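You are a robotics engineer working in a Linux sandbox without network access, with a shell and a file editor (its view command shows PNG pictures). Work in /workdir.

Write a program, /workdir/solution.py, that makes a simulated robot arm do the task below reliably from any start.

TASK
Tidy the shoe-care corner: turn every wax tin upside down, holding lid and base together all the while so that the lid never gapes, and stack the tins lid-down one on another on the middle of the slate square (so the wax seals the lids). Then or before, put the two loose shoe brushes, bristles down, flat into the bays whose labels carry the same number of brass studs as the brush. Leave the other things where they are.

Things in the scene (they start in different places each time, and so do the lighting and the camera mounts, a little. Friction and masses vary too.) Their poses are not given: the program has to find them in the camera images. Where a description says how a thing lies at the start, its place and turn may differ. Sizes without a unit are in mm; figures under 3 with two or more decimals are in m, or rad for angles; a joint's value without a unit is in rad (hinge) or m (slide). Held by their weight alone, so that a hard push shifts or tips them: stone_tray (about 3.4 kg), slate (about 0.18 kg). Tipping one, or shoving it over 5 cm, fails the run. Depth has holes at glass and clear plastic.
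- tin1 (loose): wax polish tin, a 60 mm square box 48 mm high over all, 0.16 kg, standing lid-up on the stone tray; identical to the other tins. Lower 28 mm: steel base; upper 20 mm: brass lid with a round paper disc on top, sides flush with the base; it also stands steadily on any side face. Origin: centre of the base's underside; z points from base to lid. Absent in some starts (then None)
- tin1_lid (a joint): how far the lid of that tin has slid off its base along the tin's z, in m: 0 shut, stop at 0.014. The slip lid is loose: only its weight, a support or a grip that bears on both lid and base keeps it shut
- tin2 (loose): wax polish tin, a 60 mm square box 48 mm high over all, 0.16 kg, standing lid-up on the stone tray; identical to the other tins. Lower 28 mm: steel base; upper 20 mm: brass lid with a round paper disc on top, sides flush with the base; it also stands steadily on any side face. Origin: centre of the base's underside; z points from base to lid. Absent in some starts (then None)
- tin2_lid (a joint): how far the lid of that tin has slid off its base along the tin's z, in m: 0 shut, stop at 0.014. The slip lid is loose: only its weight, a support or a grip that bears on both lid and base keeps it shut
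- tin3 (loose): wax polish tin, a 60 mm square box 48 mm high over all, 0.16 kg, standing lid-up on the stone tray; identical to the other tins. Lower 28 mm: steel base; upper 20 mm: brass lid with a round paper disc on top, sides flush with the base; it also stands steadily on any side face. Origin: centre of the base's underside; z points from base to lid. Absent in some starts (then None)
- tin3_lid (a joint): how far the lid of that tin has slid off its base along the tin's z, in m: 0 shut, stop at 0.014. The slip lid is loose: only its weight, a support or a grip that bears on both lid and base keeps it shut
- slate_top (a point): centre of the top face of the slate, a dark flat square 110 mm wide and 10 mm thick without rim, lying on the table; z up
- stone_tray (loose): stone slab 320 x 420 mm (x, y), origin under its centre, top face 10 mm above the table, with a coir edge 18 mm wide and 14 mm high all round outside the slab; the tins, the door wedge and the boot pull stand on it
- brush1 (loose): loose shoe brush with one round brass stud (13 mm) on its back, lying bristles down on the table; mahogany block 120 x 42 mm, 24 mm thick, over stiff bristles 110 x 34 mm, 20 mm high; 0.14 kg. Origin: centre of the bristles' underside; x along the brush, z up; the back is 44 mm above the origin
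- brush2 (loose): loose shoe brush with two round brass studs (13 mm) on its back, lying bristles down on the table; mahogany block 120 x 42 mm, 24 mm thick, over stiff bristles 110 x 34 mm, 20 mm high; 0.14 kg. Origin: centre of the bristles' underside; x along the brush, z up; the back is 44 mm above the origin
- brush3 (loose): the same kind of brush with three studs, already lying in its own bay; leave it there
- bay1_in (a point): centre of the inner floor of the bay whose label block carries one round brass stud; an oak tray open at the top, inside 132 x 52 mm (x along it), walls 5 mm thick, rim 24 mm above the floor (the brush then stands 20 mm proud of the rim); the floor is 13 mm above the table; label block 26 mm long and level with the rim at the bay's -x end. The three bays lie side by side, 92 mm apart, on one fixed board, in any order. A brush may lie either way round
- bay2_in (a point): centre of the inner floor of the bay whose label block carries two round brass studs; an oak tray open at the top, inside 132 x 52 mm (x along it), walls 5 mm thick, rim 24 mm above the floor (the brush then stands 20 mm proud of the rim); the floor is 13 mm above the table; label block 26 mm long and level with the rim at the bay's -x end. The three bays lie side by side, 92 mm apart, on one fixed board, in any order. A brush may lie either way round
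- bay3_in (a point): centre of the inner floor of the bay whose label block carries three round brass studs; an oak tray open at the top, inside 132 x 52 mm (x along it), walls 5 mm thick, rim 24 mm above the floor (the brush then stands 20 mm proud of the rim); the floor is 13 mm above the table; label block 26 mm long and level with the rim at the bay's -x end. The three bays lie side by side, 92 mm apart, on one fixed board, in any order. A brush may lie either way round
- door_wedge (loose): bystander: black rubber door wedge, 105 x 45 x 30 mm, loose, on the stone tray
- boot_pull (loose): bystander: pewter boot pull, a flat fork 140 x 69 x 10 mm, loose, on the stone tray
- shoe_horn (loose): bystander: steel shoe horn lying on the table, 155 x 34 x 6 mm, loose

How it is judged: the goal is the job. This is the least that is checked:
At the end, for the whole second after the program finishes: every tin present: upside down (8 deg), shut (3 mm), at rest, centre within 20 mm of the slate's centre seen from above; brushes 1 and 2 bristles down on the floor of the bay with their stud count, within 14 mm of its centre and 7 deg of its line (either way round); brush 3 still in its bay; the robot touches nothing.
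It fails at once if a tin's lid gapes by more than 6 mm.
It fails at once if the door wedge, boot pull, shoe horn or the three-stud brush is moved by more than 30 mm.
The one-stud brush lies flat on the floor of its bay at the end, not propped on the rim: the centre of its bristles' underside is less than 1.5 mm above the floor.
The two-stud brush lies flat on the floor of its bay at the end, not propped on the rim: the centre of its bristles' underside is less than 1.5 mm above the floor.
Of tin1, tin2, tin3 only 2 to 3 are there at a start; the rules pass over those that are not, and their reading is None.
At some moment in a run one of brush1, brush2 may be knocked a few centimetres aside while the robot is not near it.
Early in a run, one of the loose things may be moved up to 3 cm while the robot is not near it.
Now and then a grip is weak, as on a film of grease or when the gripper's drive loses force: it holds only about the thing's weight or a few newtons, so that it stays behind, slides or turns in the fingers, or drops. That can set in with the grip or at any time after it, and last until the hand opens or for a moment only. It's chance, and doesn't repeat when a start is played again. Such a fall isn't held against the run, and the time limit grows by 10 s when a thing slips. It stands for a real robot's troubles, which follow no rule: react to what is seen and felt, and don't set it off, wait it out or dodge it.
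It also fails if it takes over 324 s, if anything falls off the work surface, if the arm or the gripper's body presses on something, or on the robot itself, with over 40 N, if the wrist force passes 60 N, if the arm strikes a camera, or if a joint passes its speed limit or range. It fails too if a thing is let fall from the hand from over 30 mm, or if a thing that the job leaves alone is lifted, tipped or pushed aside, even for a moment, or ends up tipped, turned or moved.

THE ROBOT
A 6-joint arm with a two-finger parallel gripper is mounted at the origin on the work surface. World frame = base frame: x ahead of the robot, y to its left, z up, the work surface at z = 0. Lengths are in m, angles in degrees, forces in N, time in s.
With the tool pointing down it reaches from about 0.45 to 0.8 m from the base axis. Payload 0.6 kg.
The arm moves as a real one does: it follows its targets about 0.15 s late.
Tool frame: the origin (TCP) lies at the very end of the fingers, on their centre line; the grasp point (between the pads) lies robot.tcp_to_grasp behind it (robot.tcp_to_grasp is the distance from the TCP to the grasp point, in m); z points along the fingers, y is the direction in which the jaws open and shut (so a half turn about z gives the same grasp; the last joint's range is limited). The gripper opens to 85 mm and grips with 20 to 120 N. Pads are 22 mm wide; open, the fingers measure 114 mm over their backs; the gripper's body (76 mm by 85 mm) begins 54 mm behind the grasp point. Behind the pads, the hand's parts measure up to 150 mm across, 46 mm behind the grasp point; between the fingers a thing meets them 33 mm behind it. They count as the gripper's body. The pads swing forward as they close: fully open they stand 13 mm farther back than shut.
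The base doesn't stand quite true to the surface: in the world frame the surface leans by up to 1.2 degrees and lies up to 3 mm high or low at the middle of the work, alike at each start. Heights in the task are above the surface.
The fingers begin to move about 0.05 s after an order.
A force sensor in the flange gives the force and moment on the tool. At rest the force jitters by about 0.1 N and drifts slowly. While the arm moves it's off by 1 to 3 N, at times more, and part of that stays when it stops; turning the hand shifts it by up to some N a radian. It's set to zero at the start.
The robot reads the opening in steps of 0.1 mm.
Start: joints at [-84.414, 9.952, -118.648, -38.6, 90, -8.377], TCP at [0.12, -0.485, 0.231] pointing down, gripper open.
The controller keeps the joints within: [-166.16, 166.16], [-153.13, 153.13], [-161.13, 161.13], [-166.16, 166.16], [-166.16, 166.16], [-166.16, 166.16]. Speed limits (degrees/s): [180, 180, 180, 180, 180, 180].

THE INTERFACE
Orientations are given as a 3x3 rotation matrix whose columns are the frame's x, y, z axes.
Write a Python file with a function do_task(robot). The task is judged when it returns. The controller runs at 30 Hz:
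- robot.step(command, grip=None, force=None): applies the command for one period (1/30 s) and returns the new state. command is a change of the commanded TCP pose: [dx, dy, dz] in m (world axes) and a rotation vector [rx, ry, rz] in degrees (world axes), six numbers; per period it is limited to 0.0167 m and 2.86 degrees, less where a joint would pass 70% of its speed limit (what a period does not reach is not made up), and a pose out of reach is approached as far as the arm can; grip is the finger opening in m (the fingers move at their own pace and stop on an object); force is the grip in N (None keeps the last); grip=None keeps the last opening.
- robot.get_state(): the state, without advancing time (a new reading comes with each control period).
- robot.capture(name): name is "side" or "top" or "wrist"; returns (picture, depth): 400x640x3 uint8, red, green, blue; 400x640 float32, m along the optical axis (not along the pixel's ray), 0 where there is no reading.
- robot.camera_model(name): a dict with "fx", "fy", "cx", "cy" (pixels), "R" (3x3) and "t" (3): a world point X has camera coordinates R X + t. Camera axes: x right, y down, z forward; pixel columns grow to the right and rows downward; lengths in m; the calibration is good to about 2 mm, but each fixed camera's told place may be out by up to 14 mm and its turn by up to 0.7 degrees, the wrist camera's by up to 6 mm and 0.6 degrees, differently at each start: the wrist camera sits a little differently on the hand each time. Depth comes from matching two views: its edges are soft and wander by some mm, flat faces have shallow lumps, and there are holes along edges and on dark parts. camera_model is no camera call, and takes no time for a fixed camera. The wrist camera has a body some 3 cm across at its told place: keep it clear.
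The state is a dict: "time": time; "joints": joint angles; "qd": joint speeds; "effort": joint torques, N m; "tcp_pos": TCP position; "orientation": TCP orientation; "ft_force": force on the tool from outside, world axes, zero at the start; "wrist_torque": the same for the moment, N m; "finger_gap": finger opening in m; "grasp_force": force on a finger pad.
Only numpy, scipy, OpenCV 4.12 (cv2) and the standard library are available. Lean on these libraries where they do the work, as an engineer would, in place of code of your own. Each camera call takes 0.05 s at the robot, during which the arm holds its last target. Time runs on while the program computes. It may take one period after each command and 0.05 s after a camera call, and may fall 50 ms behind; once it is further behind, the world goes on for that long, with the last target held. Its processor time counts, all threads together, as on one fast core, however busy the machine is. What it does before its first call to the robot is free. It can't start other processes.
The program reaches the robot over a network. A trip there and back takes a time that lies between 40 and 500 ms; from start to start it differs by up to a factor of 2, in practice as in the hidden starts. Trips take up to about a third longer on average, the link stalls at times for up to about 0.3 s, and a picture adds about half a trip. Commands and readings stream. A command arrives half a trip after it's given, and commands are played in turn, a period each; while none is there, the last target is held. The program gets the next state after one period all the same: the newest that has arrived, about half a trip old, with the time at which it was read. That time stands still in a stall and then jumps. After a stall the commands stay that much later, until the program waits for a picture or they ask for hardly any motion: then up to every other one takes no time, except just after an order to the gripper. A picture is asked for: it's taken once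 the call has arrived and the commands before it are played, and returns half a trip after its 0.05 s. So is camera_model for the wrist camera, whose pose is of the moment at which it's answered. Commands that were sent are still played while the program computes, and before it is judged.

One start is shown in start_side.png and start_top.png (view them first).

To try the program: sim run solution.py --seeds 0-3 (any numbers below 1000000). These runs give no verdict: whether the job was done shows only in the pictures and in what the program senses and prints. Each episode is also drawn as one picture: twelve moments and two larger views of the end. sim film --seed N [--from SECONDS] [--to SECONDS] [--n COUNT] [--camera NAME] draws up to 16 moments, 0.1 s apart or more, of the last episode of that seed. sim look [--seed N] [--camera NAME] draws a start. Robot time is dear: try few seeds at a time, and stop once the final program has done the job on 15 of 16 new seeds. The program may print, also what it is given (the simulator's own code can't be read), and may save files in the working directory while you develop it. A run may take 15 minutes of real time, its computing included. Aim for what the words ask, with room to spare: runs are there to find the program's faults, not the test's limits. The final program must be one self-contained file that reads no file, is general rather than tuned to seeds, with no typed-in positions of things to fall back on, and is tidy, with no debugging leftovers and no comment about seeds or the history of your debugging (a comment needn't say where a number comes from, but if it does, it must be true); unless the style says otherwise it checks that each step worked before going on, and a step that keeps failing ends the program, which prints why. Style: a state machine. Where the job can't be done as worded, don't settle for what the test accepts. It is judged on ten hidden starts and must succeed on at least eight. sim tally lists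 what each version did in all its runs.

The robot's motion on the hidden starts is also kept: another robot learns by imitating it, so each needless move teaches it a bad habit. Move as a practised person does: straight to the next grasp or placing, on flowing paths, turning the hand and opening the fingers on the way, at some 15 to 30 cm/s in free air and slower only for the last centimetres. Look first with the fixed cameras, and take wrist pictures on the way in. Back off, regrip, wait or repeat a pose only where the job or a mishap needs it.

View /workdir/start_side.png

View /workdir/start_top.png

```bash
cd /workdir; ls -la; sim --help; nproc; python3 -V
```

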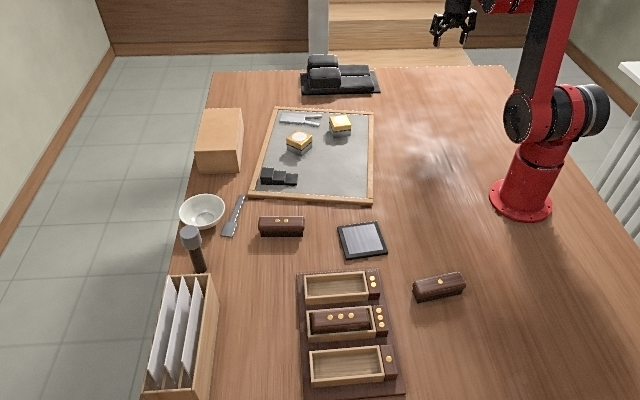

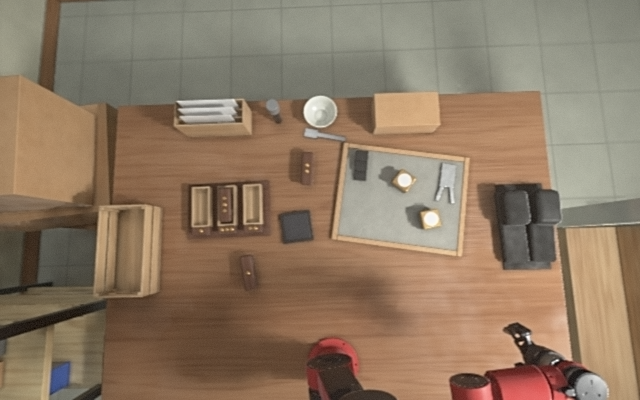

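```text
total 692
drwxr-xr-x  3 agent agent   4096 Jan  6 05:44 .
drwxr-xr-x 23 root  root    4096 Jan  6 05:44 ..
drwxr-xr-x  2 agent agent   4096 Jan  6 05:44 pics
-rw-r--r--  1 agent agent 364482 Jan  1  1970 start_side.png
-rw-r--r--  1 agent agent 329705 Jan  1  1970 start_top.png
usage: sim [-h] {run,look,film,tally} ...

positional arguments:
  {run,look,film,tally}

options:
  -h, --help            show this help message and exit
4
Python 3.13.15
```

```bash
cd /workdir; for c in run look film tally; do sim $c --help; done; ls pics; python3 -c "import matplotlib; print(matplotlib.__version__)"; python3 -m pip list 2>/dev/null
```

```bash
cd /workdir; mkdir -p data; cat > cap.py <<'E'
import numpy as np, pickle, time, os
def do_task(robot):
    s=robot.get_state(); print(s, robot.tcp_to_grasp, [a for a in dir(robot) if not a.startswith('_')])
    d={}
    for n in ('side','top','wrist'):
        d[n]=(robot.capture(n),robot.camera_model(n)); print(n,d[n][1], robot.get_state()['time'])
    d['s']=s
    i=0
    while os.path.exists(f'data/c{i}.pk'): i+=1
    pickle.dump(d,open(f'data/c{i}.pk','wb'))
E
time sim run cap.py --seeds 0
```

```text
usage: sim run [-h] [--seeds SEEDS] [--film] program

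positional arguments:
  program

options:
  -h, --help     show this help message and exit
  --seeds SEEDS
  --film
usage: sim look [-h] [--seed SEED] [--camera CAMERA]

options:
  -h, --help       show this help message and exit
  --seed SEED
  --camera CAMERA
usage: sim film [-h] [--seed SEED] [--from START] [--to STOP] [--n N]
                [--camera CAMERA]

options:
  -h, --help       show this help message and exit
  --seed SEED
  --from START
  --to STOP
  --n N
  --camera CAMERA
usage: sim tally [-h] [program]

positional arguments:
  program

options:
  -h, --help  show this help message and exit
Traceback (most recent call last):
  File "<string>", line 1, in <module>
    import matplotlib; print(matplotlib.__version__)
    ^^^^^^^^^^^^^^^^^
ModuleNotFoundError: No module named 'matplotlib'
```

```text
seed 0: ran (1.78 s)
  peaks (forces smoothed over 0.04 s; joint_speed as a share of its limit): {'wrist_N': 0.44, 'joint_speed': 0.0}
  printed:
    {'time': 0.0, 'joints': array([ -84.40949662,   10.28649596, -119.17332445,  -38.30088677,
             90.00125861,   -8.37779402]), 'qd': array([ 0.11104234, -0.24980408,  0.27283443, -0.30117044, -0.0869672 ,
           -0.00068108]), 'effort': array([-1.55620716e-01, -2.20398574e+01,  1.58802842e+01, -4.81077706e+00,
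           -1.05899476e-02,  1.69193091e-02]), 'tcp_pos': array([ 0.11971979, -0.47994489,  0.22340708]), 'orientation': array([[ 0.24049173, -0.97064923, -0.0019485 ],
           [-0.97044492, -0.24048152,  0.02013177],
           [-0.02000946, -0.00295061, -0.99979544]]), 'ft_force': array([0., 0., 0.]), 'wrist_torque': array([-4.86391981e-05, -6.84369056e-04,  4.13981959e-04]), 'grasp_force': 0.0, 'finger_gap': 0.085428} 0.0187 ['PlanningError', 'camera_model', 'capture', 'get_state', 'step', 'tcp_to_grasp']
    side {'fx': 429.08969762184086, 'fy': 429.08969762184086, 'cx': 325.5263360505577, 'cy': 201.56227453086336, 'R': array([[-0.9965736 ,  0.08173642,  0.01265734],
           [ 0.04896858,  0.70639736, -0.70611957],
           [-0.0666568 , -0.70308031, -0.70797948]]), 't': array([ 0.5467962 , -0.00232426,  1.22047722])} 0.1167
    top {'fx': 327.70023478764887, 'fy': 327.70023478764887, 'cx': 318.0071345838652, 'cy': 197.50203070356358, 'R': array([[-1.30191918e-02, -9.99915218e-01,  2.38578785e-04],
           [-9.89632494e-01,  1.28511769e-02, -1.43046752e-01],
           [ 1.43031558e-01, -2.09845841e-03, -9.89715904e-01]]), 't': array([0.01713148, 0.55736216, 1.11995477])} 0.2583
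    wrist {'fx': 446.2209825904948, 'fy': 446.2209825904948, 'cx': 324.36140445892494, 'cy': 198.53002557983336, 'R': array([[-0.97043668, -0.2413454 , -0.0022461 ],
           [-0.22714721,  0.91012152,  0.34652989],
           [-0.08158918,  0.33679551, -0.93803624]]), 't': array([0.00777898, 0.41980226, 0.54306673])} 0.4583
1 run

real	0m3.089s
user	0m0.023s
sys	0m0.005s
```

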